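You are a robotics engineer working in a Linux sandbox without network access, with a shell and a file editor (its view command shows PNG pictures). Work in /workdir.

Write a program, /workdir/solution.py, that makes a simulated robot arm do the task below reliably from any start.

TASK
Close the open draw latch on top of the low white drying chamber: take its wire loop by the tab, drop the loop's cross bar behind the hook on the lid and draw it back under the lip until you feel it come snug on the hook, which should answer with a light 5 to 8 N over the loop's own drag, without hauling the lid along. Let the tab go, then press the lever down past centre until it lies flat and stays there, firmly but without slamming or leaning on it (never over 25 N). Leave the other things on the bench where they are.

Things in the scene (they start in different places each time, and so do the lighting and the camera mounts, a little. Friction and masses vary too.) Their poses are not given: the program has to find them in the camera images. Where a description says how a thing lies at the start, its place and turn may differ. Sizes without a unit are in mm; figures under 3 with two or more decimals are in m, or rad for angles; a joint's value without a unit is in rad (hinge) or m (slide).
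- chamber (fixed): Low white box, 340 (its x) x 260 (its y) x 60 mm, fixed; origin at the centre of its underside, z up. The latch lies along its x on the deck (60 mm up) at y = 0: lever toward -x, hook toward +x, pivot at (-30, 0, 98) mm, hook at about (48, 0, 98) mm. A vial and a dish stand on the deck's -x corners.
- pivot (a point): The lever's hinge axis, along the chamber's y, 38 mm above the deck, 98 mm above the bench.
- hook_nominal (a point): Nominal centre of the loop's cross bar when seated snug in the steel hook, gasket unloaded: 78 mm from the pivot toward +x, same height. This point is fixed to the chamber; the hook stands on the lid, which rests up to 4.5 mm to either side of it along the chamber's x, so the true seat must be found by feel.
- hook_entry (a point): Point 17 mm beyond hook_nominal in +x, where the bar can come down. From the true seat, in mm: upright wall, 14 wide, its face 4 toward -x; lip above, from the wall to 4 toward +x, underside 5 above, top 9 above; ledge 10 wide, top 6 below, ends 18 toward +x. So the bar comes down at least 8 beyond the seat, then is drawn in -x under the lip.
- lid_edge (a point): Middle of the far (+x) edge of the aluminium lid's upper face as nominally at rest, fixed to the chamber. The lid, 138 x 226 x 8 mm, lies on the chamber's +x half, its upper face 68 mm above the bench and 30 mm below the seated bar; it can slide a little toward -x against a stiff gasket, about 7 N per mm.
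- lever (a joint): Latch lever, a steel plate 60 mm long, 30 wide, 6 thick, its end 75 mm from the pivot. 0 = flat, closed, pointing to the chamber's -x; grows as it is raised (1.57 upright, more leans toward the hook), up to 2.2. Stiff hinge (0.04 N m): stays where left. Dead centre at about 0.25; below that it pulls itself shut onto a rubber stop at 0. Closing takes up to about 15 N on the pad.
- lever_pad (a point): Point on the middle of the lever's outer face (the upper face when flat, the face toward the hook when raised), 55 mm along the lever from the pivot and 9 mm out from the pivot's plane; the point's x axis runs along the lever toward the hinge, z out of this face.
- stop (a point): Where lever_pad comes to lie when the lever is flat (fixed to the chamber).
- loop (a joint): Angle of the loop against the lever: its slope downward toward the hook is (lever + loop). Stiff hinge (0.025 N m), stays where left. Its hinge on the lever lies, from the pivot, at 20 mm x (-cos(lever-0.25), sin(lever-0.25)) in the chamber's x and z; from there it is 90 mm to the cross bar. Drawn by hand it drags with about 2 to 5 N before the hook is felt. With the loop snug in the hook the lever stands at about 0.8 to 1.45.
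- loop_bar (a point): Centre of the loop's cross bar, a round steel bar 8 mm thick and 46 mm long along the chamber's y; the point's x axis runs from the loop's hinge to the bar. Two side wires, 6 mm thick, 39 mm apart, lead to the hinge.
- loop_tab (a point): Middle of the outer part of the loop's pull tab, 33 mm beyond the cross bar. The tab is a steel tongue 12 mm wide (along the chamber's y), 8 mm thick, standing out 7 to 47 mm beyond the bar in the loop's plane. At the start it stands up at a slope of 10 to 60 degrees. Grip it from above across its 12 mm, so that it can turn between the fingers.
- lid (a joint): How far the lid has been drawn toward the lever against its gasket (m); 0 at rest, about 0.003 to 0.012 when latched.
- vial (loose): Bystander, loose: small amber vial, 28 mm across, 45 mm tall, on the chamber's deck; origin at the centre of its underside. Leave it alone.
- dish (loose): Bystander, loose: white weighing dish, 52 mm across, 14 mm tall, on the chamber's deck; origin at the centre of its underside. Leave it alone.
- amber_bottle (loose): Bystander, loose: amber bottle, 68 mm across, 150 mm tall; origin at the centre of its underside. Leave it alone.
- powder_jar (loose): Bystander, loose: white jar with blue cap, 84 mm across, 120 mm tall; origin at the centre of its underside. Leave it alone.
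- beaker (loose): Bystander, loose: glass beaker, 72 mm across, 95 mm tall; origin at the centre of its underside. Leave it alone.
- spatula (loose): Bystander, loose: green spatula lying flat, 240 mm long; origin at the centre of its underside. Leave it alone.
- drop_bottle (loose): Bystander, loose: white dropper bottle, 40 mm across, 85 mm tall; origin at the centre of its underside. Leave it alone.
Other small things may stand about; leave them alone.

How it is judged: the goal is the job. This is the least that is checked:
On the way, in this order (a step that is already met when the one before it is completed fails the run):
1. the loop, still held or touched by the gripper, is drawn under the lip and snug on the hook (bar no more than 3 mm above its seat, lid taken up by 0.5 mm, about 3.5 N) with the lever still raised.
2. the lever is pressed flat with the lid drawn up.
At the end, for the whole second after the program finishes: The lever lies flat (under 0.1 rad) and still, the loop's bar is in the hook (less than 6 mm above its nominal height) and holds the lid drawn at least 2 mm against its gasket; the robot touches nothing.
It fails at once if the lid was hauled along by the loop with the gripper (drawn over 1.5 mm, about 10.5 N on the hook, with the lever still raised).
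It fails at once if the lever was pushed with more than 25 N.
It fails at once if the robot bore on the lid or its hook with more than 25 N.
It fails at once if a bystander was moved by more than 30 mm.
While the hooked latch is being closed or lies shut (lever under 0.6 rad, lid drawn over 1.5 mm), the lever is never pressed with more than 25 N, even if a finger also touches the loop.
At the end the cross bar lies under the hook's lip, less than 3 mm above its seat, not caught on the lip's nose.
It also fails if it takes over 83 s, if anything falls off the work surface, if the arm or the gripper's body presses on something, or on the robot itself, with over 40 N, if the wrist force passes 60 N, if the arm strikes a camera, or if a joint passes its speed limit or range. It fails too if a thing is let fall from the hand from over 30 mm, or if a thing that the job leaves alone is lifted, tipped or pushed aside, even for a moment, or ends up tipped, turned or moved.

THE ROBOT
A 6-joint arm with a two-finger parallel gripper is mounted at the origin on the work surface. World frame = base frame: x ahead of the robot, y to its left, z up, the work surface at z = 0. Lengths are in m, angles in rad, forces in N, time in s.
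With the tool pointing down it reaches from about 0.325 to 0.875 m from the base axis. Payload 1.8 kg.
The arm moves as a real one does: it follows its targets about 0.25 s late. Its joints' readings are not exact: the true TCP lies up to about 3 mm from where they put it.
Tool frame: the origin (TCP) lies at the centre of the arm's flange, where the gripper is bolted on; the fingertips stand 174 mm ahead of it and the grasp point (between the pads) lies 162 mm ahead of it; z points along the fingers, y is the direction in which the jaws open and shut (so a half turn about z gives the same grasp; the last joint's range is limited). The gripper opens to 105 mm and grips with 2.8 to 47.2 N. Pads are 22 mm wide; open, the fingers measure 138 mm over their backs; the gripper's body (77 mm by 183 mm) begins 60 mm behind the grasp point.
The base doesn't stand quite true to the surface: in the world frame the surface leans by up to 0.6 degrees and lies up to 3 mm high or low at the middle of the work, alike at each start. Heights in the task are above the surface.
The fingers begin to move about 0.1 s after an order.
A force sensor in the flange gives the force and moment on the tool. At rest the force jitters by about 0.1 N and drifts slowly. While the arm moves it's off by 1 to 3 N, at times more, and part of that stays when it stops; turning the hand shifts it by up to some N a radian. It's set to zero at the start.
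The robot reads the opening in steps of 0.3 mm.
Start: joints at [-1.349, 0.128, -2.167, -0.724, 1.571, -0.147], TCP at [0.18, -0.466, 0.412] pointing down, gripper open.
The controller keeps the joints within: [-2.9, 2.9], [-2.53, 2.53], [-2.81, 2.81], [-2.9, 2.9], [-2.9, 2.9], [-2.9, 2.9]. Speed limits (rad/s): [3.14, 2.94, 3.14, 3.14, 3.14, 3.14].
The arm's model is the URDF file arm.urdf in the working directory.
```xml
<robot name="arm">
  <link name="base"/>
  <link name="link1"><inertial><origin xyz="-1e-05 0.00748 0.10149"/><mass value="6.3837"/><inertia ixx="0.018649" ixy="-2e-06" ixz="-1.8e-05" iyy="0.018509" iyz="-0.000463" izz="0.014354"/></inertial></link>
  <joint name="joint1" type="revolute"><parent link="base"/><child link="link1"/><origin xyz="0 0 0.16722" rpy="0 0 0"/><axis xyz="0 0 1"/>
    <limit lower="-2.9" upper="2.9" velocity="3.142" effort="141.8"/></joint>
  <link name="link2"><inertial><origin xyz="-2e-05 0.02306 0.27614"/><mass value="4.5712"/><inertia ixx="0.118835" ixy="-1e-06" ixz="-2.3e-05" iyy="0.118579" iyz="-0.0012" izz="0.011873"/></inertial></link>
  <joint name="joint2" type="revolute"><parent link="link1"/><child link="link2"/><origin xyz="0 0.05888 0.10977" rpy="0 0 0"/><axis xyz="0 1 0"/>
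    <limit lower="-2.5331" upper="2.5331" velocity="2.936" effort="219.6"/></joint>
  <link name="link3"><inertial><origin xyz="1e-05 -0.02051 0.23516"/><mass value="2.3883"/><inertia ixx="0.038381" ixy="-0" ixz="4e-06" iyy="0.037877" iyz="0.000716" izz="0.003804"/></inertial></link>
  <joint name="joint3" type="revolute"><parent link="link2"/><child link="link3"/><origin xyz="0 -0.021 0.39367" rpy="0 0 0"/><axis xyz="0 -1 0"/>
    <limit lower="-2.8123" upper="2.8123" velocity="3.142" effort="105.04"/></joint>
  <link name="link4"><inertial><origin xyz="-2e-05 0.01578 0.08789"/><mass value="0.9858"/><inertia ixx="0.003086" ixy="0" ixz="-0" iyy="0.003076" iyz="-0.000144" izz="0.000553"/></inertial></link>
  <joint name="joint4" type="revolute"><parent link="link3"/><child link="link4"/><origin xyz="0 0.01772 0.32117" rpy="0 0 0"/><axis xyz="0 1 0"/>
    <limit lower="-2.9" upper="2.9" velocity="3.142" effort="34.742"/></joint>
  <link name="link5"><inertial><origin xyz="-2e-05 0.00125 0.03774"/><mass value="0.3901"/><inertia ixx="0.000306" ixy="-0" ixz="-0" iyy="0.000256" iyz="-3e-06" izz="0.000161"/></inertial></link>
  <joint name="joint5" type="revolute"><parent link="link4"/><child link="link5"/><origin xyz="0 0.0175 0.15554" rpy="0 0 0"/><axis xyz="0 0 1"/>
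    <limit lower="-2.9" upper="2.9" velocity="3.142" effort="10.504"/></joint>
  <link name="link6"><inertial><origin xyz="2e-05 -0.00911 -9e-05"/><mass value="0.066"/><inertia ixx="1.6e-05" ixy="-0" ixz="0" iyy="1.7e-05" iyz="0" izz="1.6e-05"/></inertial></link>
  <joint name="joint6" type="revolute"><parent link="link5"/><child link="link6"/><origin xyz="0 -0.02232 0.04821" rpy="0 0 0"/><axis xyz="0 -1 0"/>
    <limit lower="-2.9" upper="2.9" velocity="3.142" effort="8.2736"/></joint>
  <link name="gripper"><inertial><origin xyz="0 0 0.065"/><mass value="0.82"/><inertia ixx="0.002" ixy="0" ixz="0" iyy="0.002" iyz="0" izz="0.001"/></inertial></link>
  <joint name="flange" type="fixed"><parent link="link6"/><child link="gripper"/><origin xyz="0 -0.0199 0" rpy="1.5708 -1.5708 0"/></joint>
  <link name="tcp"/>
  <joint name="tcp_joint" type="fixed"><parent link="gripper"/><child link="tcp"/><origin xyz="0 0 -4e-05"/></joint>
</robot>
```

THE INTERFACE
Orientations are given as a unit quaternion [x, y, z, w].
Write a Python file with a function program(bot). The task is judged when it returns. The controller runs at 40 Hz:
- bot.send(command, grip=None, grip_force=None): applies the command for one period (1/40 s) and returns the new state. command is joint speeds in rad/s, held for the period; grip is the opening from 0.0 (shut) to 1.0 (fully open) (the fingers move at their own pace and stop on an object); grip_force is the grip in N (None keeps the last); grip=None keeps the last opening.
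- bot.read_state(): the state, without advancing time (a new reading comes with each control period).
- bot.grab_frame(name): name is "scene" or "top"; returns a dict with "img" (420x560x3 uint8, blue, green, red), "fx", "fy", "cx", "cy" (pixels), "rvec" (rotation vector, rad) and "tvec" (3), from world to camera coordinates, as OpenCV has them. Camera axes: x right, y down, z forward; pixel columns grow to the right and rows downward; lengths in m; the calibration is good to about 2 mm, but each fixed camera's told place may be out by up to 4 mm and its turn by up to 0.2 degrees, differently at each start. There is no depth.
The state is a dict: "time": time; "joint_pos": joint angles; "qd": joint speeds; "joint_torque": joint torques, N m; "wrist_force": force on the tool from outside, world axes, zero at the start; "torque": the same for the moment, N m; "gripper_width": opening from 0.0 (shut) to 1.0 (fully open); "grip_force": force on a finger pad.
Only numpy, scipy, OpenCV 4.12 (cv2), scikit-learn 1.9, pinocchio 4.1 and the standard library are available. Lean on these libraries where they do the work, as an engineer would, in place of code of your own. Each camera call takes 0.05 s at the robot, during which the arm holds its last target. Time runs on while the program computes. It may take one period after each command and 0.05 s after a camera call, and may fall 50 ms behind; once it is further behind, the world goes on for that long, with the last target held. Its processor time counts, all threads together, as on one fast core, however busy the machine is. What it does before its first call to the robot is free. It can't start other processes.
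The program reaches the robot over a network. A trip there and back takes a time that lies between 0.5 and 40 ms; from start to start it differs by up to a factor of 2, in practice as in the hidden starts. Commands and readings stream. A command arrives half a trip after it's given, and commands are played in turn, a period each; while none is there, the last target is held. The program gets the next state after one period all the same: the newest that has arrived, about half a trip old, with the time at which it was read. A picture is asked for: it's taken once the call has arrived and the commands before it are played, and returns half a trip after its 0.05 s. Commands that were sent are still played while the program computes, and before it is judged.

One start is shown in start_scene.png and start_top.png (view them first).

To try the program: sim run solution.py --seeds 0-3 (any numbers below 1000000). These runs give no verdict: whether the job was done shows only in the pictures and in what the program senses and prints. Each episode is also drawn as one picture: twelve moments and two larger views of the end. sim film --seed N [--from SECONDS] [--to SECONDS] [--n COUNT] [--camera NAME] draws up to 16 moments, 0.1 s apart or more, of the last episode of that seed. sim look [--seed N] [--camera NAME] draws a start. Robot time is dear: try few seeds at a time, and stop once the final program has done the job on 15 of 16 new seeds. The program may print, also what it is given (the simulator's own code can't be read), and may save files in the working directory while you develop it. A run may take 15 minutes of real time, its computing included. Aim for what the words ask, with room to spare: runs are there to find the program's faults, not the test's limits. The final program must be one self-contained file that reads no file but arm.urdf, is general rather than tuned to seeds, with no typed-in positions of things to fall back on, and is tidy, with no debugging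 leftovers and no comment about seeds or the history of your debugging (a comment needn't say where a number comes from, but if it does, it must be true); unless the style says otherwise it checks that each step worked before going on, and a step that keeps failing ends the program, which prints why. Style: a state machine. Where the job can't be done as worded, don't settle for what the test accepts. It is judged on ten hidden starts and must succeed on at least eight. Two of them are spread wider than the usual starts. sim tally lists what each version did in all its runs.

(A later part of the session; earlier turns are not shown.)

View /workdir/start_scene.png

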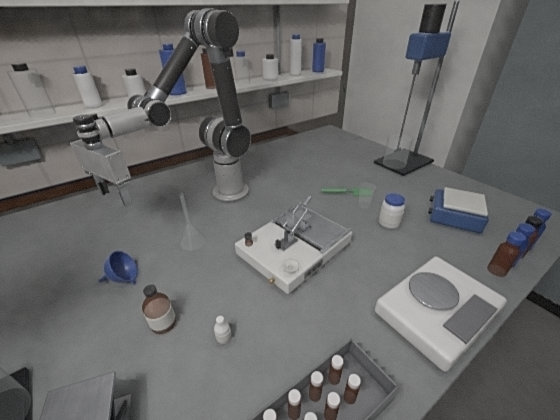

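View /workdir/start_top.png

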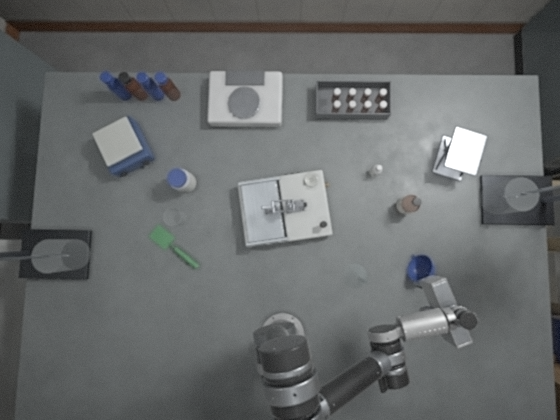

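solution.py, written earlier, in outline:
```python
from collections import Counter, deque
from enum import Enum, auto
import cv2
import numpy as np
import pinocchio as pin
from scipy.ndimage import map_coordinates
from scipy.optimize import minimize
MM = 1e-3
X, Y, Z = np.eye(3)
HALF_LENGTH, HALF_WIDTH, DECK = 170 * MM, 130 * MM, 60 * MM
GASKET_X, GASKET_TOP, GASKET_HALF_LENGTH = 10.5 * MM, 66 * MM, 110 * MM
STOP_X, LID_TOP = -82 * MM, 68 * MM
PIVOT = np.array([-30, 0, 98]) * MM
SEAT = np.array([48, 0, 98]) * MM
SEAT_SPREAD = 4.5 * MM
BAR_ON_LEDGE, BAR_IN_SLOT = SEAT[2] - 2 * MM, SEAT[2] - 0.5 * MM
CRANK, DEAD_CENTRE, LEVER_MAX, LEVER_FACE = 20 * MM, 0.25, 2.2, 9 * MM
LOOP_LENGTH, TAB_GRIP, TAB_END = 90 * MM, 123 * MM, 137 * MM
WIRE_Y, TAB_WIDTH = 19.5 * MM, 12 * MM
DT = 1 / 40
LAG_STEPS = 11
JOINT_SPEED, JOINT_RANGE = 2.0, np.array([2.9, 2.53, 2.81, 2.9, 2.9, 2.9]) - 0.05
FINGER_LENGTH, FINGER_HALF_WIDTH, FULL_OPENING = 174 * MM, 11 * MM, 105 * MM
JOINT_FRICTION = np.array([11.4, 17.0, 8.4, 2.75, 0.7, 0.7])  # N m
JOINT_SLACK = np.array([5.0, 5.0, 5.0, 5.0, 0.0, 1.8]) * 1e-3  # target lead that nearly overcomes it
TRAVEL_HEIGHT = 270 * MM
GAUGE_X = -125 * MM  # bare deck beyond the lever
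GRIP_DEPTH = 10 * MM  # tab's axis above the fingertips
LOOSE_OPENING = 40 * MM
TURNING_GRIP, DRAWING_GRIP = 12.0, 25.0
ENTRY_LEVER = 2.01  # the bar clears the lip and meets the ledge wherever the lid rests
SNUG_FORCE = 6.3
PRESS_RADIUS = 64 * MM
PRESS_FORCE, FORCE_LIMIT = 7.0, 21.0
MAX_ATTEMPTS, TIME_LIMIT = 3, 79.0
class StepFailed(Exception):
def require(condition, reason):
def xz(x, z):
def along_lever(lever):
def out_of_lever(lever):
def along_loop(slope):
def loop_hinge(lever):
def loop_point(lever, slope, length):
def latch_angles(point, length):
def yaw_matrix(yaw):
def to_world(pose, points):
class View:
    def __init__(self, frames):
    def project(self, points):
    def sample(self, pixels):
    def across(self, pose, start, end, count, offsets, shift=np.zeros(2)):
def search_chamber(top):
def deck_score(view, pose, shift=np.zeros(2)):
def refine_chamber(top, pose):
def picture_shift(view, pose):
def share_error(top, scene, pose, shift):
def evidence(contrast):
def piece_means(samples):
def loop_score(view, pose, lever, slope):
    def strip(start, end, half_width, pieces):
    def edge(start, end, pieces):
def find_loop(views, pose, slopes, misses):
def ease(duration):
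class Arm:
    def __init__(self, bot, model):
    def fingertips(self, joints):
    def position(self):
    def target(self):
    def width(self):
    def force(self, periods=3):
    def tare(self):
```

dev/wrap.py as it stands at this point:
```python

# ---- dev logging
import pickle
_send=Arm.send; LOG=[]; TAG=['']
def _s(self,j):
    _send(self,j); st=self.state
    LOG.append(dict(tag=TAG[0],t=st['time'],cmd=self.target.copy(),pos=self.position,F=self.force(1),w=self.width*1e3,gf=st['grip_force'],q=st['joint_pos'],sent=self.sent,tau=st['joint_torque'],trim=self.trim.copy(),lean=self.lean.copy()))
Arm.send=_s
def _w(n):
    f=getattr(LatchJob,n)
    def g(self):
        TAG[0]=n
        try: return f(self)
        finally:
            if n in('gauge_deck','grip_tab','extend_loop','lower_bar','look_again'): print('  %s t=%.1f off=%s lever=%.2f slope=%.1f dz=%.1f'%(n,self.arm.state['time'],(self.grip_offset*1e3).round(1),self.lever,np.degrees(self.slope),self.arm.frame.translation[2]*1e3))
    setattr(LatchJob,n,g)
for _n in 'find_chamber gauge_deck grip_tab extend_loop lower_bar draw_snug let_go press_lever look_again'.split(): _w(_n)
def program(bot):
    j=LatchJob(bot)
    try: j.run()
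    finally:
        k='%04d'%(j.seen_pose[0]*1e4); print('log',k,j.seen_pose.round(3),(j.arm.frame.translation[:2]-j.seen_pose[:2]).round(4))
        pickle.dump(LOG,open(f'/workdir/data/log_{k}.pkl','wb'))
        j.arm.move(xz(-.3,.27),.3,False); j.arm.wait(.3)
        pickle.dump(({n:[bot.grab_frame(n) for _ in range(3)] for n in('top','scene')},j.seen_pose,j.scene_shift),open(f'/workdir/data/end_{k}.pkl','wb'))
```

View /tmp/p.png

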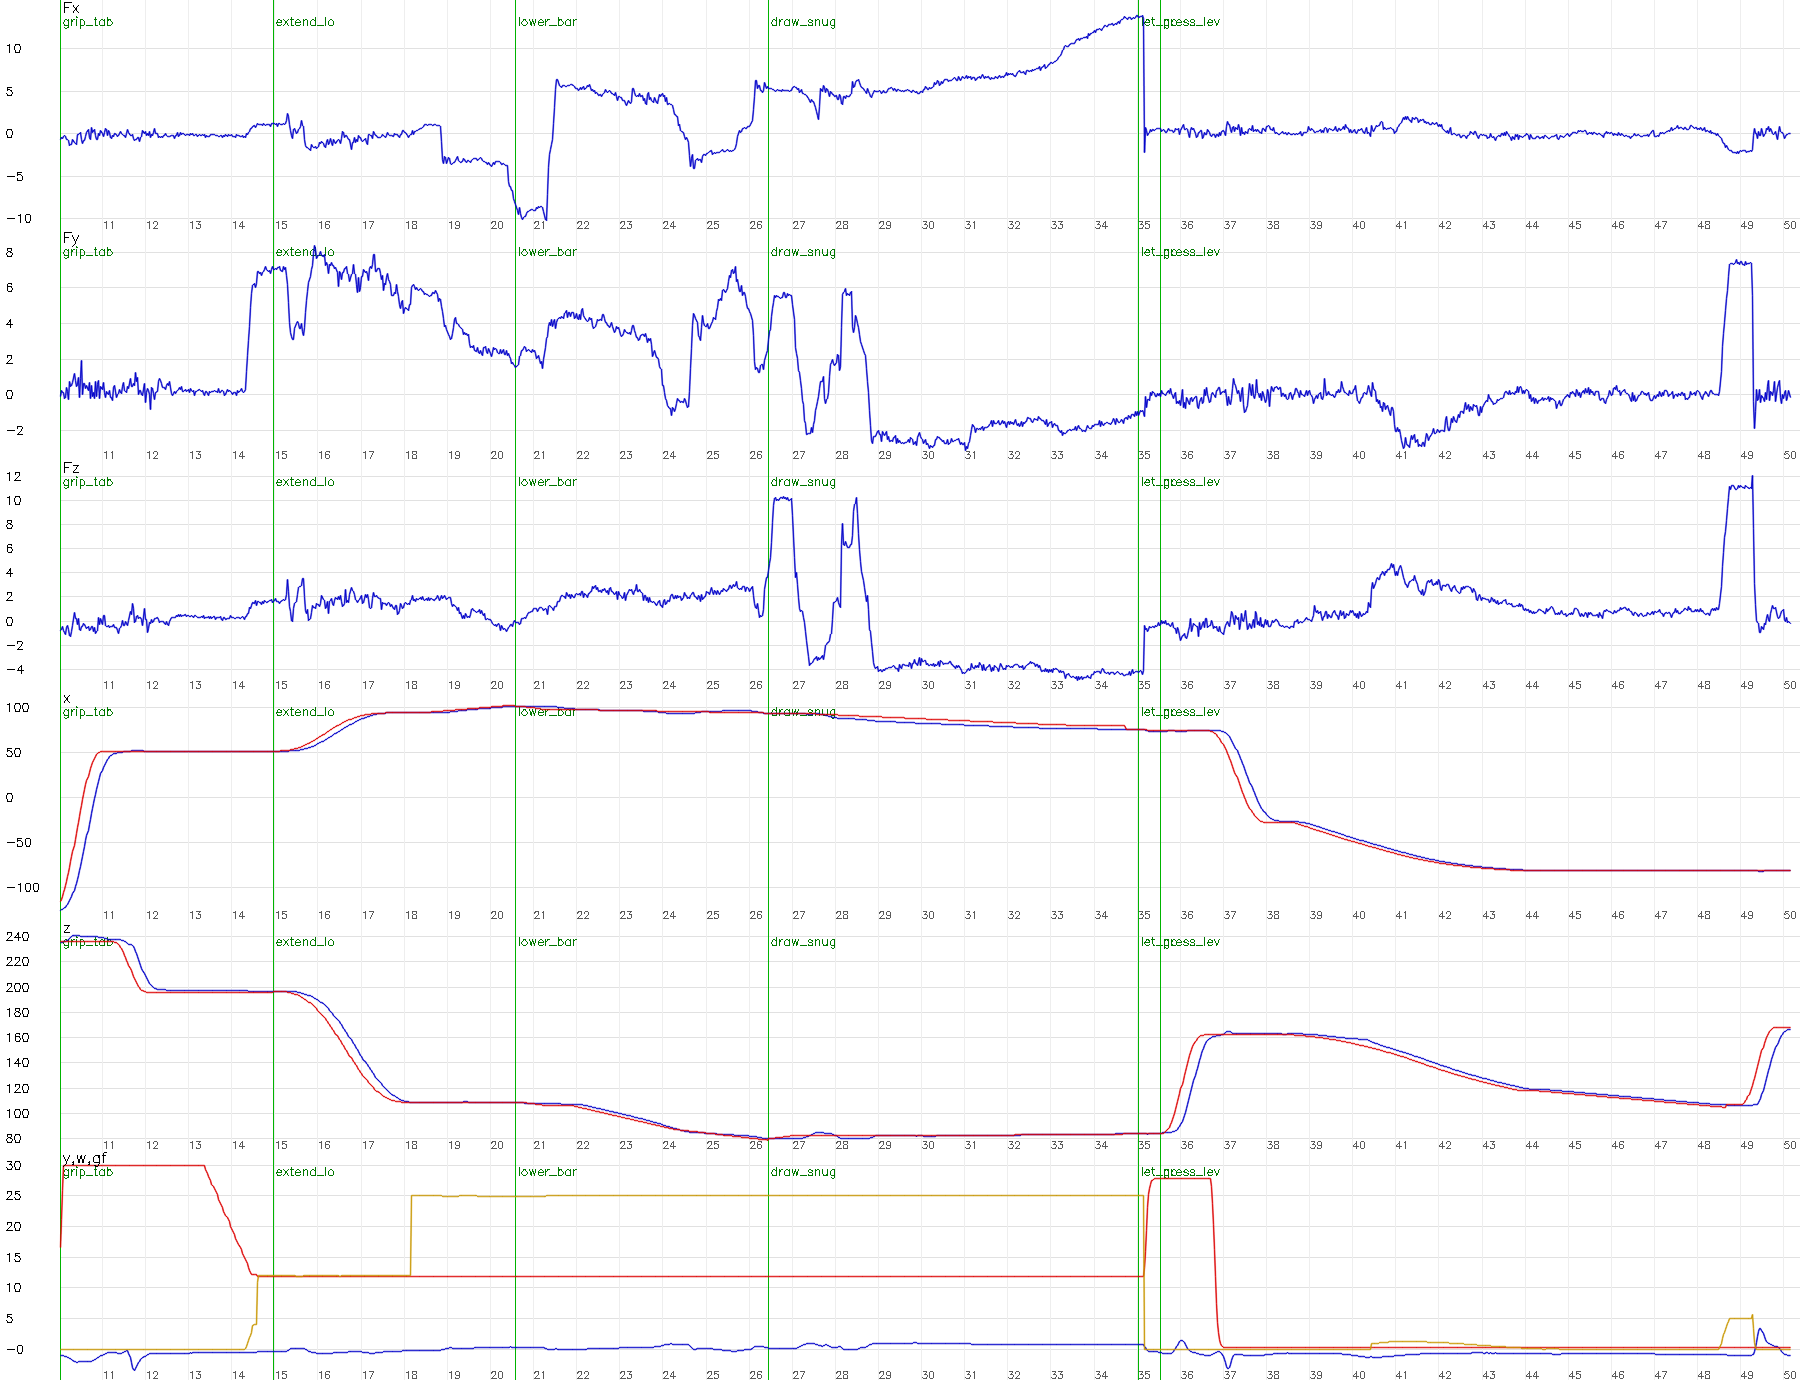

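```bash
cd /workdir; python3 dev/plot.py data/log_5370.pkl 20 36; cat > dev/tab.py <<'E'
import sys,pickle,numpy as np,pinocchio as pin
L=pickle.load(open(sys.argv[1],'rb')); m=pin.buildModelFromUrdf('arm.urdf');d=m.createData()
np.set_printoptions(linewidth=250,precision=1,suppress=True,floatmode='fixed',sign=' ')
for l in L[::int(sys.argv[4])]:
    if float(sys.argv[2])<l['t']<float(sys.argv[3]):
        print('%5.2f'%l['t'],l['cmd']*1e3,(l['pos']-l['cmd'])*1e3,'F',l['F'],'trim',l['trim']*1e3,'lean',l['lean'][:4],'w',((l['tau']-pin.computeGeneralizedGravity(m,d,l['q']))/[11.4,17,8.4,2.75,.7,.7])[:5],'e',((l['sent']-l['q'])*1e3)[:5])
E
python3 dev/tab.py data/log_5370.pkl 20.5 30 6
cat > dev/end.py <<'E'
import sys,pickle; sys.path.insert(0,'.')
from solution import *
T=[]
for k in sys.argv[1:]:
    fr,p,sh=pickle.load(open(f'data/end_{k}.pkl','rb')); row=[]
    for n in('scene','top'):
        v=View(fr[n]); u0=v.project(to_world(p,np.array([0,0,.09]))).round()
        im=np.mean([f['img'] for f in fr[n]],0).astype(np.float32)
        im=cv2.resize(cv2.getRectSubPix(im,(80,56),tuple(u0-.5)),None,fx=6,fy=6,interpolation=cv2.INTER_CUBIC).clip(0,255).astype(np.uint8)
        cv2.putText(im,k,(5,20),0,.7,(0,255,255),2);row.append(im)
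    T.append(np.hstack(row))
if len(T)%2:T.append(T[0]*0)
cv2.imwrite('/tmp/e.png',np.vstack([np.hstack(T[i:i+2]) for i in range(0,len(T),2)]))
E
python3 dev/end.py 5370
```

View /tmp/p.png

View /tmp/e.png

View /workdir/pics/film_26_5.png

```text
20.62 [100.8  -0.4 108.6] [ 0.0  0.8 -0.1] F [-9.0  1.6 -0.1] trim [ 0.1  3.2 -2.1] lean [-1.0  1.0  0.9  1.0] w [ 1.3  0.9  1.4  0.6  0.4] e [-8.2  2.2  2.9  1.8  0.8]
20.77 [100.6  -0.4 108.5] [ 0.3  0.6 -0.2] F [-9.8  2.6  0.2] trim [ 0.1  3.2 -2.1] lean [-1.0  1.0 -0.9 -1.0] w [ 0.2  0.9  1.4  0.5  0.5] e [-8.5  1.6 -7.9 -9.9  1.1]
20.92 [ 99.9  -0.4 108.0] [ 0.9  0.7 -0.1] F [-9.0  2.5  0.7] trim [ 0.1  3.2 -2.0] lean [-1.0  1.0 -1.0 -1.0] w [-0.3  0.9  0.6 -0.2  0.6] e [ -9.6   1.2 -10.1 -11.7   1.1]
21.07 [ 98.9  -0.4 107.3] [ 2.0  0.7  0.5] F [-8.7  2.1  1.0] trim [ 0.1  3.3 -1.8] lean [-1.0  1.0 -1.0 -1.0] w [-0.6  0.9 -0.0 -1.0  0.6] e [-11.1   1.4 -12.5 -14.5   1.1]
21.22 [ 97.9  -0.4 106.6] [ 3.0  0.8  1.1] F [-8.6  1.5  1.1] trim [-0.1  3.3 -1.8] lean [-1.0  1.0 -1.0 -1.0] w [-0.8  0.9 -0.6 -1.6  0.6] e [-12.8   1.7 -15.1 -17.6   1.0]
21.37 [ 97.3  -0.4 106.1] [ 3.5  0.4  1.6] F [-2.4  4.0  1.3] trim [-0.4  3.3 -1.8] lean [-1.0  1.0 -1.0 -1.0] w [-0.9  0.9 -0.7 -1.4  0.5] e [-13.6   1.4 -16.3 -16.5   0.3]
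21.52 [ 97.2  -0.4 106.0] [ 3.5  0.5  1.7] F [ 5.2  3.7  1.2] trim [-1.0  3.4 -2.0] lean [-1.0  1.0 -1.0 -1.0] w [-1.4  1.0 -0.9 -1.1 -0.5] e [-13.7   1.2 -14.7 -11.6  -1.8]
21.67 [ 97.2  -0.4 106.0] [ 2.3  0.4  1.3] F [ 5.7  4.3  2.2] trim [-1.7  3.5 -2.3] lean [-1.0  1.0 -1.0 -1.0] w [-1.4  1.0 -1.0 -1.0 -0.8] e [-12.5   1.4 -13.2  -9.4  -2.7]
21.82 [ 97.2  -0.4 106.0] [ 1.5  0.4  1.1] F [ 5.6  4.6  2.0] trim [-2.1  3.5 -2.6] lean [-1.0  1.0 -1.0 -1.0] w [-1.4  1.0 -1.0 -1.1 -0.8] e [-11.9   1.6 -12.7  -8.9  -2.7]
21.97 [ 97.2  -0.4 105.6] [ 0.9  0.4  1.3] F [ 5.3  4.4  2.2] trim [-2.4  3.6 -2.7] lean [-1.0  1.0 -1.0 -1.0] w [-1.4  1.1 -1.0 -1.1 -0.8] e [-11.4   2.6 -12.3  -9.3  -2.6]
22.12 [ 97.1  -0.4 104.4] [ 0.5  0.4  2.4] F [ 5.2  4.7  2.5] trim [-2.5  3.7 -2.7] lean [-1.0  1.0 -1.0 -1.0] w [-1.3  1.2 -1.0 -1.1 -0.8] e [-11.0   5.3 -12.1 -11.3  -2.6]
22.27 [ 97.1  -0.4 103.2] [ 0.2  0.5  2.5] F [ 5.5  4.2  2.3] trim [-2.6  3.8 -2.7] lean [-1.0  1.0 -1.0 -1.0] w [-1.3  1.0 -1.0 -1.0 -0.8] e [-10.7   5.8 -12.0 -12.1  -2.6]
22.42 [ 97.0  -0.4 102.0] [ 0.1  0.5  2.5] F [ 5.0  3.8  2.9] trim [-2.6  3.8 -2.7] lean [-1.0  1.0 -1.0 -1.0] w [-1.3  1.0 -1.0 -1.0 -0.8] e [-10.4   6.0 -11.8 -12.2  -2.6]
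22.57 [ 97.0  -0.4 100.8] [-0.0  0.6  2.5] F [ 4.4  4.2  2.4] trim [-2.6  3.9 -2.7] lean [-1.0  1.0 -1.0 -1.0] w [-1.3  1.0 -1.0 -1.0 -0.8] e [-10.3   6.2 -11.7 -12.2  -2.5]
22.72 [96.9 -0.4 99.6] [-0.0  0.6  2.6] F [ 4.8  3.9  2.5] trim [-2.5  4.0 -2.7] lean [-1.0  1.0 -1.0 -1.0] w [-1.3  1.0 -1.0 -1.0 -0.8] e [-10.2   6.2 -11.6 -12.2  -2.5]
22.87 [96.8 -0.4 98.4] [-0.0  0.6  2.6] F [ 4.4  3.5  2.2] trim [-2.5  4.1 -2.7] lean [-1.0  1.0 -1.0 -1.0] w [-1.3  1.0 -1.0 -1.0 -0.8] e [-10.1   6.2 -11.6 -12.1  -2.5]
23.02 [96.7 -0.4 97.2] [-0.0  0.6  2.5] F [ 4.3  3.4  2.2] trim [-2.4  4.1 -2.7] lean [-1.0  1.0 -1.0 -1.0] w [-1.3  1.0 -1.0 -1.0 -0.8] e [-10.0   6.3 -11.6 -12.1  -2.5]
23.17 [96.6 -0.4 96.1] [ 0.0  0.7  2.5] F [ 3.3  3.5  2.1] trim [-2.4  4.2 -2.8] lean [-1.0  1.0 -1.0 -1.0] w [-1.3  1.0 -1.0 -1.0 -0.8] e [ -9.9   6.3 -11.5 -12.1  -2.4]
23.32 [96.4 -0.4 94.9] [-0.1  0.7  2.5] F [ 5.3  3.9  2.2] trim [-2.3  4.2 -2.8] lean [-1.0  1.0 -1.0 -1.0] w [-1.3  1.0 -1.0 -0.9 -0.9] e [ -9.6   6.3 -11.1 -11.3  -2.5]
23.47 [96.3 -0.4 93.7] [-0.4  0.7  2.3] F [ 4.7  3.1  2.6] trim [-2.2  4.3 -2.8] lean [-1.0  1.0 -1.0 -1.0] w [-1.3  1.0 -1.0 -1.0 -0.9] e [ -8.9   6.3 -10.7 -11.2  -2.5]
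23.62 [96.2 -0.4 92.5] [-0.3  0.7  2.3] F [ 3.4  3.2  1.7] trim [-2.1  4.3 -2.8] lean [-0.9  1.0 -1.0 -1.0] w [-1.3  1.0 -1.0 -1.0 -1.0] e [ -8.3   6.3 -10.5 -11.2  -2.4]
23.77 [96.0 -0.4 91.3] [-0.8  0.8  2.0] F [ 3.8  2.1  1.6] trim [-1.9  4.4 -2.8] lean [-0.7  1.0 -1.0 -1.0] w [-1.2  1.0 -1.0 -1.0 -1.2] e [ -6.2   6.3  -9.1 -10.0  -2.4]
23.92 [95.8 -0.4 90.1] [-1.1  0.9  1.8] F [ 4.7  1.6  1.7] trim [-1.6  4.4 -2.9] lean [-0.1  1.0 -1.0 -1.0] w [-1.3  1.0 -1.1 -0.9 -1.6] e [-2.8  6.4 -7.8 -8.7 -2.4]
24.07 [95.6 -0.4 88.9] [-1.9  1.2  1.2] F [ 3.8 -0.2  1.4] trim [-1.3  4.4 -2.9] lean [ 0.8  1.0 -0.8 -1.0] w [-1.1  1.0 -1.1 -0.7 -2.4] e [ 3.3  6.4 -3.6 -6.2 -2.3]
24.22 [95.4 -0.4 87.7] [-2.3  1.3  0.9] F [ 3.3 -0.7  2.2] trim [-0.8  4.4 -3.0] lean [ 1.0  1.0  0.4 -1.0] w [-0.6  1.1 -1.1 -0.7 -1.7] e [ 4.9  6.6  3.6 -5.2 -0.3]
24.37 [95.3 -0.4 86.9] [-2.4  1.2  0.2] F [ 1.0 -0.3  2.0] trim [-0.2  4.4 -3.1] lean [ 1.0  1.0  1.0 -1.0] w [-0.1  1.0 -0.4 -0.8 -1.2] e [ 5.6  5.8  7.4 -4.3  0.7]
24.52 [95.2 -0.4 86.4] [-2.5  1.2 -0.5] F [-0.7 -0.3  2.1] trim [ 0.3  4.4 -3.2] lean [ 1.0  1.0  1.0 -1.0] w [ 0.5  1.0  0.6 -0.8 -0.6] e [ 6.2  4.7  8.1 -3.1  1.3]
24.67 [95.1 -0.4 85.8] [-2.1  0.7 -0.6] F [-2.9  2.6  2.2] trim [ 0.8  4.4 -3.3] lean [ 1.0  1.0  1.0 -1.0] w [ 1.2  1.0  1.1 -1.0 -0.2] e [ 6.8  4.3  7.2 -3.3  1.3]
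24.82 [95.0 -0.4 85.2] [-0.6  0.6 -0.4] F [-3.1  3.3  2.1] trim [ 1.1  4.5 -3.3] lean [ 1.0  1.0  0.8 -1.0] w [ 1.0  1.0  1.2 -1.4  0.0] e [ 5.3  3.7  3.9 -4.9  1.3]
24.97 [94.9 -0.4 84.6] [ 0.5  0.6 -0.2] F [-2.4  3.9  2.0] trim [ 1.1  4.5 -3.3] lean [ 0.6  1.0 -0.7 -1.0] w [ 1.0  1.0  1.1 -1.3  0.2] e [ 1.6  3.1 -5.5 -4.6  1.2]
25.12 [94.7 -0.4 84.0] [ 1.0  0.5  0.0] F [-1.9  4.0  2.8] trim [ 1.0  4.6 -3.3] lean [-0.7  1.0 -1.0 -1.0] w [ 0.9  1.0  0.5 -1.3  0.5] e [-5.7  2.8 -7.6 -4.0  1.1]
25.27 [94.6 -0.4 83.4] [ 1.2  0.4  0.2] F [-2.2  4.9  2.6] trim [ 0.7  4.7 -3.3] lean [-1.0  1.0 -1.0 -1.0] w [ 0.0  1.0 -0.2 -1.3  0.6] e [-7.8  2.5 -8.6 -4.2  1.1]
25.42 [94.5 -0.4 82.8] [ 1.4  0.3  0.5] F [-2.1  5.9  2.7] trim [ 0.5  4.8 -3.2] lean [-1.0  1.0 -1.0 -1.0] w [-0.4  1.0 -0.5 -1.3  0.6] e [-8.3  2.4 -9.7 -4.6  1.1]
25.57 [94.4 -0.4 82.2] [ 1.6  0.2  0.8] F [-1.9  6.6  3.0] trim [ 0.2  4.9 -3.1] lean [-1.0  1.0 -1.0 -1.0] w [-0.6  1.0 -0.7 -1.4  0.6] e [ -8.8   2.2 -10.8  -5.0   1.0]
25.72 [94.2 -0.4 81.6] [ 1.8  0.1  1.1] F [-1.1  6.4  3.3] trim [-0.1  5.0 -3.1] lean [-1.0  1.0 -1.0 -1.0] w [-0.8  1.0 -0.8 -1.4  0.6] e [ -9.4   2.1 -11.9  -5.3   0.9]
25.87 [94.1 -0.4 81.1] [ 1.9  0.3  1.3] F [ 0.7  5.7  2.9] trim [-0.5  5.1 -3.0] lean [-1.0  1.0 -1.0 -1.0] w [-0.9  1.0 -0.8 -1.2  0.6] e [-10.0   2.1 -11.8  -4.3   0.8]
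26.02 [94.0 -0.4 80.5] [ 1.9  0.4  1.6] F [ 0.9  4.7  2.5] trim [-0.8  5.2 -2.9] lean [-1.0  1.0 -1.0 -1.0] w [-1.0  1.0 -0.9 -1.2  0.6] e [-10.7   2.1 -12.0  -3.9   0.8]
26.17 [93.8 -0.4 79.9] [ 1.5  0.9  1.5] F [ 6.3  1.5  1.1] trim [-1.1  5.3 -2.8] lean [-1.0  1.0 -1.0 -1.0] w [-1.3  1.0 -1.1 -0.8 -0.3] e [-10.1   2.2 -10.1  -1.9  -1.3]
26.32 [93.7 -0.4 79.3] [ 0.0  0.8  1.2] F [ 4.8  1.7  0.5] trim [-1.2  5.3 -2.8] lean [-1.0  1.0 -1.0 -1.0] w [-1.2  1.0 -1.0 -0.9 -0.3] e [-8.0  2.6 -8.6 -1.9 -1.1]
26.47 [93.3 -0.4 80.3] [-0.1  0.6 -0.0] F [ 5.3  3.5  4.8] trim [-0.8  4.7 -4.2] lean [-1.0  0.9  1.0  1.0] w [-1.3  1.1 -1.1 -0.7 -0.4] e [-7.3  3.3  4.0 11.0 -1.3]
26.62 [93.3 -0.4 80.5] [-0.2  0.5 -0.4] F [  5.0   5.5  10.3] trim [-0.8  4.7 -4.2] lean [-0.5 -1.0  0.7  1.0] w [-1.3  1.1 -0.1 -0.0 -0.3] e [-4.9 -7.5  2.9 12.2 -1.3]
26.77 [93.3 -0.4 81.2] [-0.2  0.5 -1.0] F [  5.1   5.5  10.2] trim [-0.8  4.8 -4.2] lean [ 0.1 -1.0  0.6  1.0] w [-1.0  0.0  0.4  0.6 -0.3] e [-1.4 -9.2  2.2 13.9 -1.3]
26.92 [93.4 -0.4 81.9] [-0.3  0.5 -1.7] F [  5.1   5.6  10.0] trim [-0.7  4.9 -4.1] lean [ 0.8 -1.0  0.5  1.0] w [-0.5 -0.6  0.5  1.1 -0.3] e [  2.2 -11.2   1.8  15.9  -1.3]
27.07 [93.4 -0.4 82.3] [-0.3  0.5 -2.0] F [ 5.4  2.7  3.6] trim [-0.7  5.0 -3.9] lean [ 1.0 -1.0  0.3  1.0] w [ 0.1 -0.8  0.5  1.2 -0.4] e [  3.4 -12.3   0.8  16.8  -1.3]
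27.22 [93.3 -0.4 82.3] [-0.5  1.0 -2.0] F [ 5.2  0.3  0.9] trim [-0.6  5.1 -3.6] lean [ 0.4 -1.0 -0.1  1.0] w [ 0.4 -1.1  0.5  1.2 -0.4] e [  0.7 -11.8  -1.4  13.9  -1.1]
27.37 [93.0 -0.4 82.3] [-0.4  1.3 -0.3] F [ 4.1 -2.2 -3.0] trim [-0.6  5.1 -3.3] lean [-1.0 -1.0 -1.0  1.0] w [ 0.2 -1.0  0.3  1.1 -0.8] e [-7.0 -7.7 -6.6  7.6 -1.0]
27.52 [92.6 -0.4 82.3] [-0.0  1.3  1.9] F [ 3.5 -1.4 -3.2] trim [-0.6  5.0 -3.4] lean [-1.0 -0.1 -1.0 -1.0] w [-0.8 -1.0 -0.4  1.0 -1.2] e [-7.6  2.2 -7.1 -7.3 -1.1]
27.67 [92.3 -0.4 82.3] [ 0.2  1.0  2.6] F [ 5.3  0.8 -3.1] trim [-0.6  5.0 -4.0] lean [-1.0  1.0 -1.0 -1.0] w [-1.3 -0.3 -1.1  0.1 -1.5] e [-7.7 10.0 -7.8 -9.3 -1.4]
27.82 [92.0 -0.4 82.3] [-1.5  1.1  1.8] F [ 5.2 -0.2 -1.8] trim [-0.6  5.0 -4.5] lean [-1.0  1.0 -1.0 -1.0] w [-1.2  0.8 -1.1 -1.0 -1.9] e [ -5.2  11.1  -5.9 -11.0  -1.2]
27.97 [91.6 -0.4 82.3] [-2.8  0.7  0.8] F [ 4.6  1.8  1.5] trim [-0.6  5.0 -4.8] lean [-1.0  1.0 -1.0 -1.0] w [-1.2  1.2 -1.0 -0.9 -2.2] e [-3.0 10.0 -3.8 -7.0 -1.1]
28.12 [91.3 -0.4 82.3] [-3.9  0.8 -2.0] F [ 4.4  1.6  1.1] trim [-0.6  5.1 -4.7] lean [-1.0 -0.6 -1.0 -0.6] w [-1.2  0.9 -1.1 -0.9 -2.3] e [-1.6 -3.8 -3.1 -1.0 -0.6]
28.27 [91.0 -0.4 82.3] [-3.7  0.4 -2.1] F [ 4.5  5.6  6.4] trim [-0.6  5.1 -4.3] lean [-1.0 -1.0 -1.0  1.0] w [-1.3  0.1 -1.2 -0.4 -2.3] e [-1.5 -8.3 -3.7 10.1 -0.7]
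28.42 [90.6 -0.4 82.3] [-3.6  0.4 -2.1] F [ 5.5  3.5  9.1] trim [-0.6  5.2 -3.8] lean [-1.0 -1.0 -1.0  1.0] w [-1.3 -0.6 -1.2  0.5 -2.3] e [-1.6 -9.7 -4.3 10.9 -0.6]
28.57 [90.3 -0.4 82.3] [-3.6  0.6 -2.0] F [ 6.0  3.4  5.9] trim [-0.6  5.3 -3.3] lean [-1.0 -1.0 -1.0  1.0] w [-1.4 -0.8 -1.2  1.0 -2.3] e [ -1.7 -10.6  -4.2  11.6  -0.7]
28.72 [90.0 -0.4 82.3] [-4.1  0.8 -1.9] F [ 4.8  1.5  1.7] trim [-0.6  5.3 -2.9] lean [-1.0 -1.0 -1.0  1.0] w [-1.2 -1.0 -1.1  1.4 -2.3] e [ -1.1 -10.7  -3.1  12.3  -0.5]
28.87 [89.7 -0.4 82.3] [-4.7  1.3 -1.1] F [ 4.7 -2.7 -2.6] trim [-0.6  5.3 -2.5] lean [-1.0 -1.0 -1.0  1.0] w [-1.1 -1.1 -1.1  1.2 -2.5] e [-0.6 -8.0 -2.8  6.9 -0.5]
29.02 [89.4 -0.4 82.3] [-4.8  1.3  0.3] F [ 5.1 -2.2 -4.1] trim [-0.6  5.3 -2.4] lean [-1.0 -1.0 -1.0  0.4] w [-1.1 -1.0 -1.1  1.1 -2.5] e [-0.4 -4.7 -2.3  1.7 -0.6]
29.17 [89.1 -0.4 82.3] [-4.8  1.3  0.5] F [ 4.9 -2.2 -4.0] trim [-0.6  5.3 -2.5] lean [-1.0 -0.9 -1.0 -1.0] w [-1.1 -1.0 -1.1  0.7 -2.5] e [-0.5 -3.3 -2.3 -5.8 -0.6]
29.32 [88.7 -0.4 82.3] [-4.8  1.3  0.4] F [ 5.3 -2.6 -3.8] trim [-0.6  5.3 -2.6] lean [-1.0 -0.7 -1.0 -1.0] w [-1.1 -1.0 -1.1 -0.1 -2.5] e [-0.5 -2.1 -2.3 -6.4 -0.6]
29.47 [88.4 -0.4 82.3] [-4.8  1.4  0.2] F [ 5.1 -2.7 -4.2] trim [-0.6  5.2 -2.7] lean [-1.0 -0.7 -1.0 -1.0] w [-1.1 -0.8 -1.1 -0.6 -2.5] e [-0.4 -2.5 -2.4 -6.9 -0.6]
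29.62 [88.1 -0.4 82.3] [-4.9  1.4  0.1] F [ 5.1 -2.7 -3.7] trim [-0.6  5.2 -2.7] lean [-1.0 -1.0 -1.0 -1.0] w [-1.1 -0.9 -1.1 -0.8 -2.5] e [-0.4 -3.9 -2.5 -7.3 -0.6]
29.77 [87.7 -0.4 82.3] [-4.9  1.4 -0.1] F [ 4.9 -2.5 -3.9] trim [-0.6  5.2 -2.7] lean [-1.0 -1.0 -1.0 -1.0] w [-1.1 -1.0 -1.1 -1.0 -2.5] e [-0.4 -4.2 -2.5 -7.6 -0.6]
29.92 [87.4 -0.4 82.3] [-4.9  1.4 -0.2] F [ 4.7 -2.4 -3.7] trim [-0.6  5.1 -2.7] lean [-1.0 -1.0 -1.0 -1.0] w [-1.1 -1.1 -1.1 -0.8 -2.5] e [-0.4 -4.5 -2.5 -7.4 -0.6]
```

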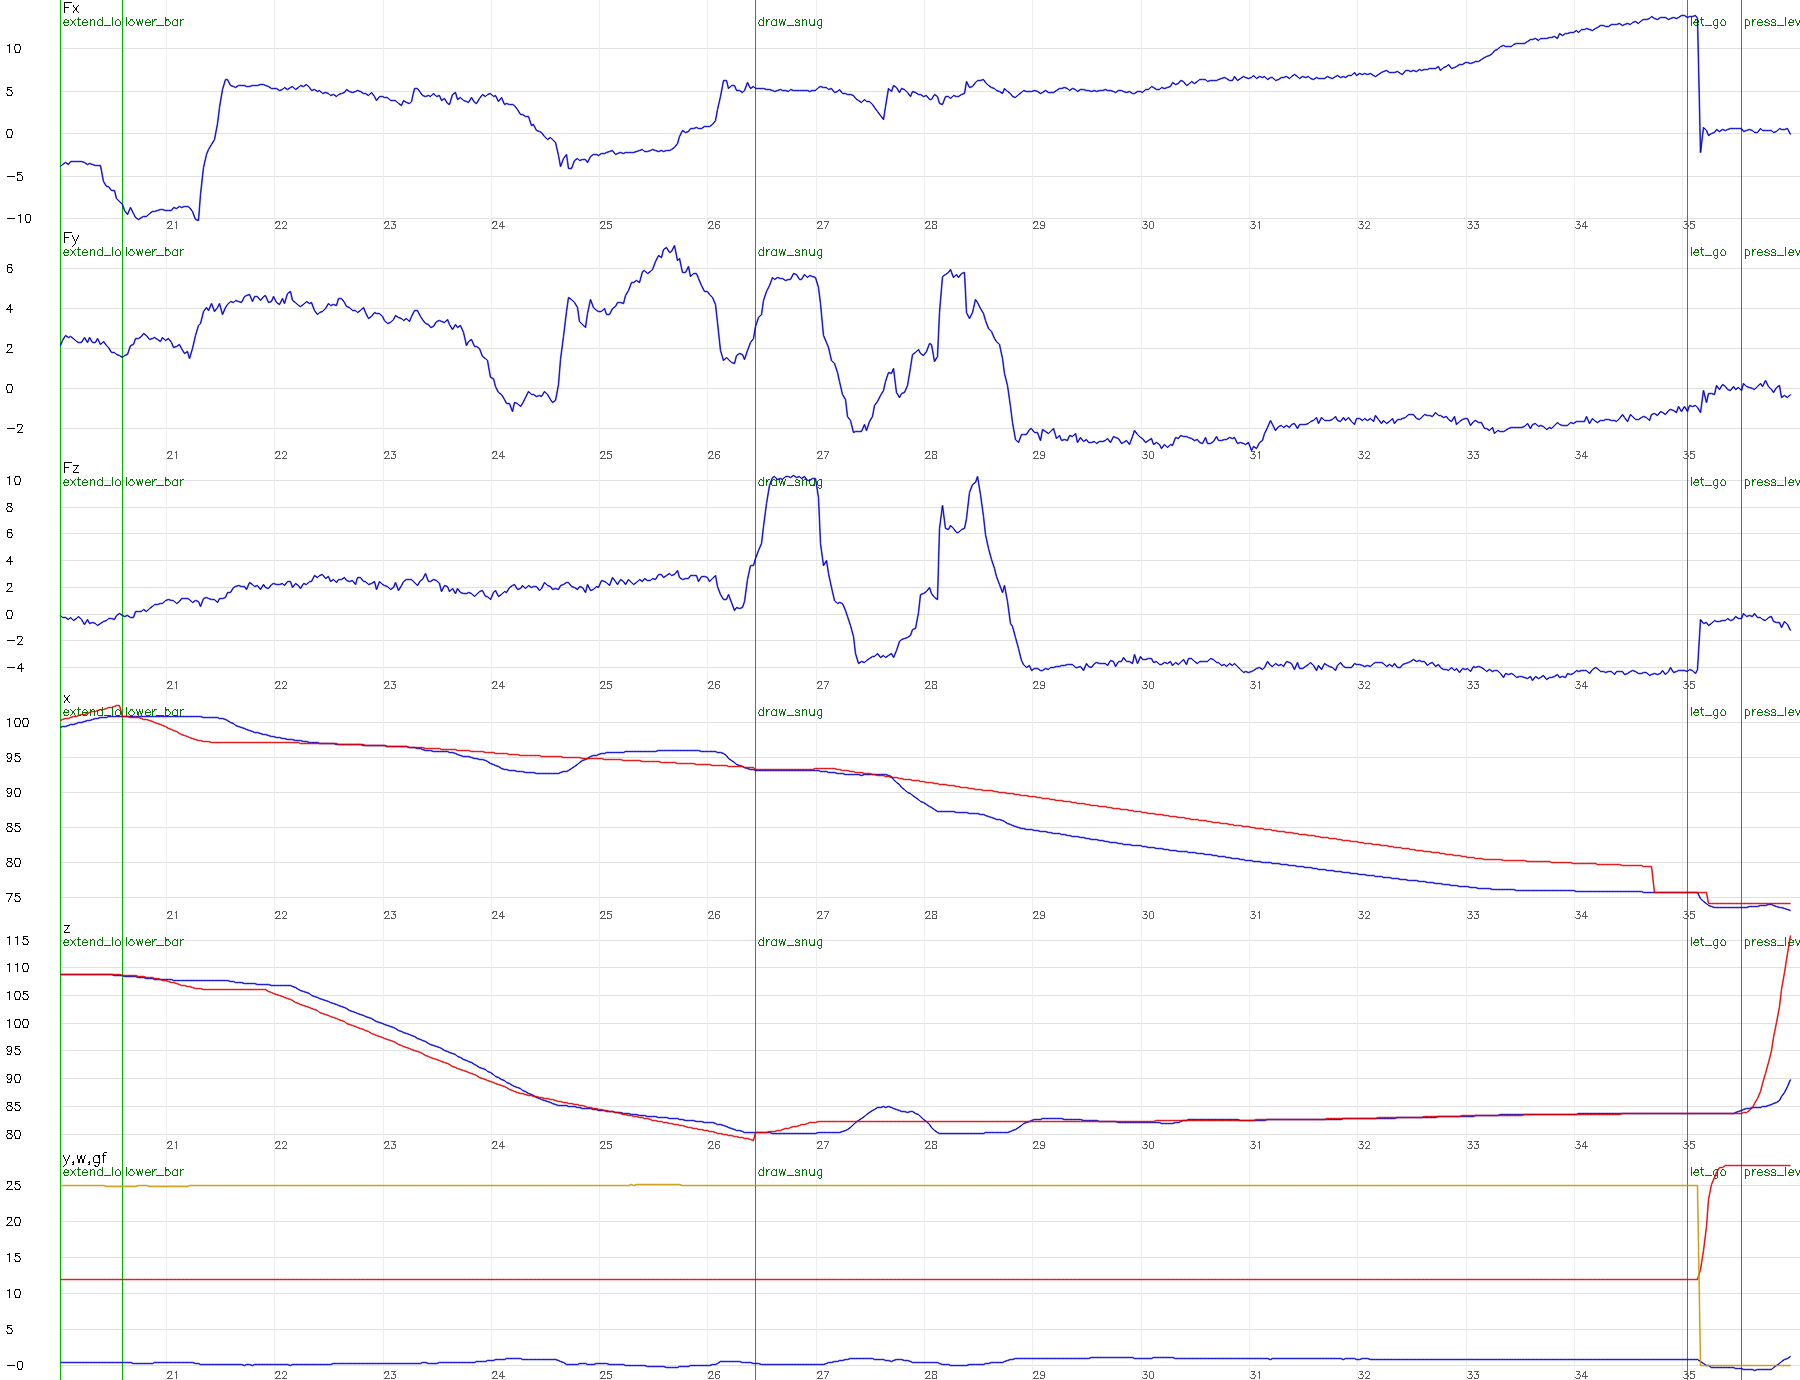

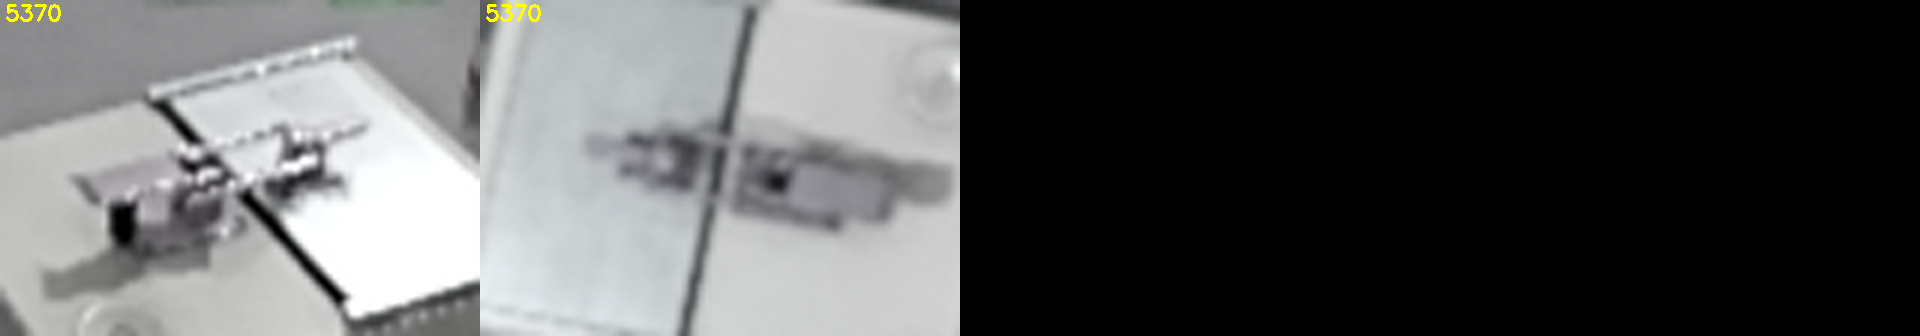

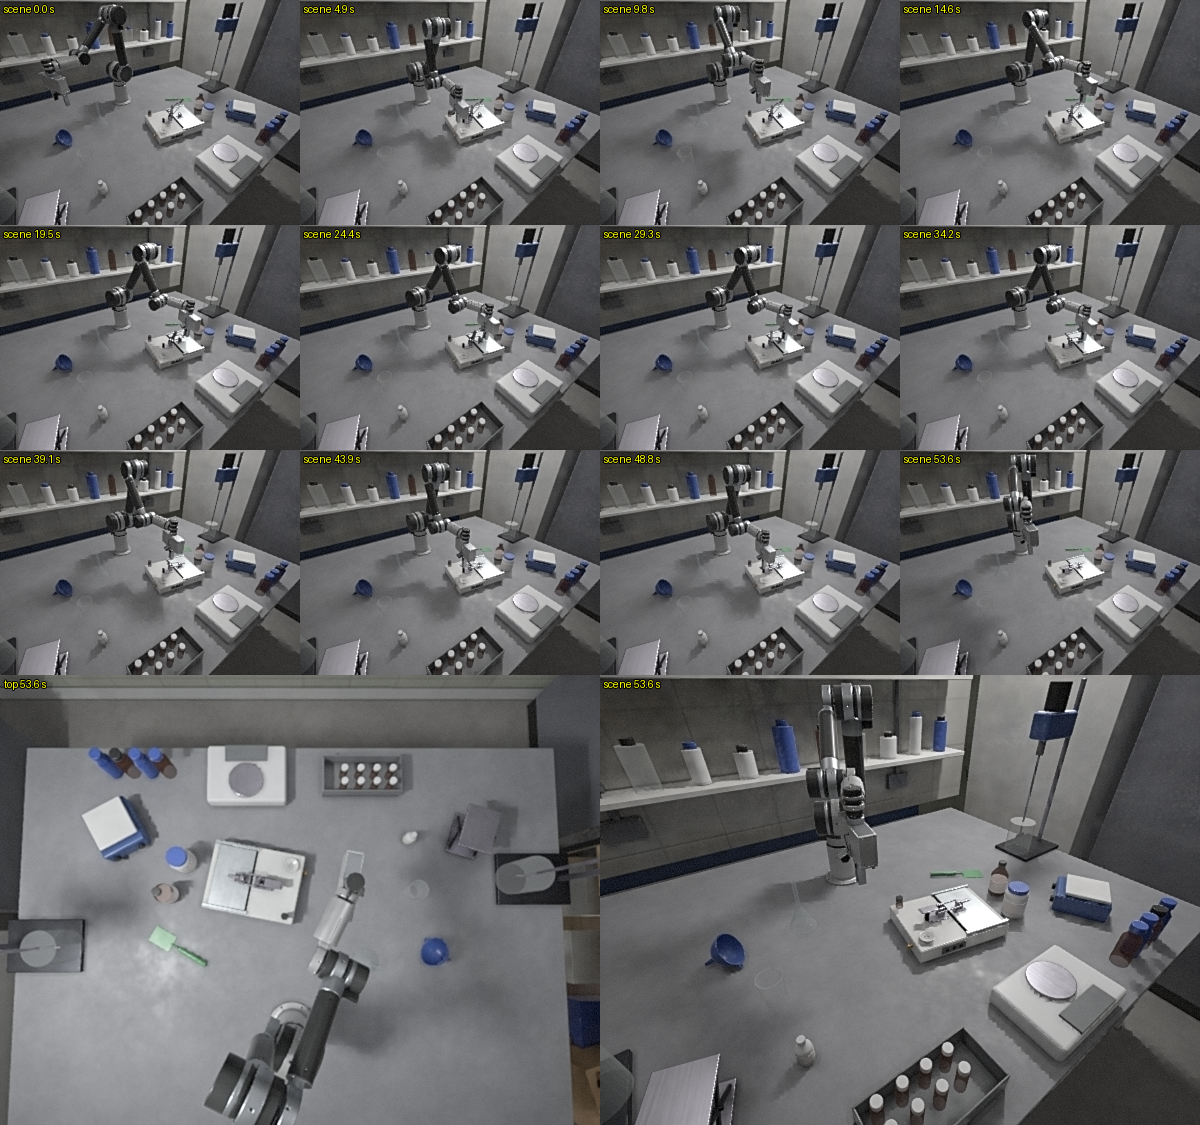

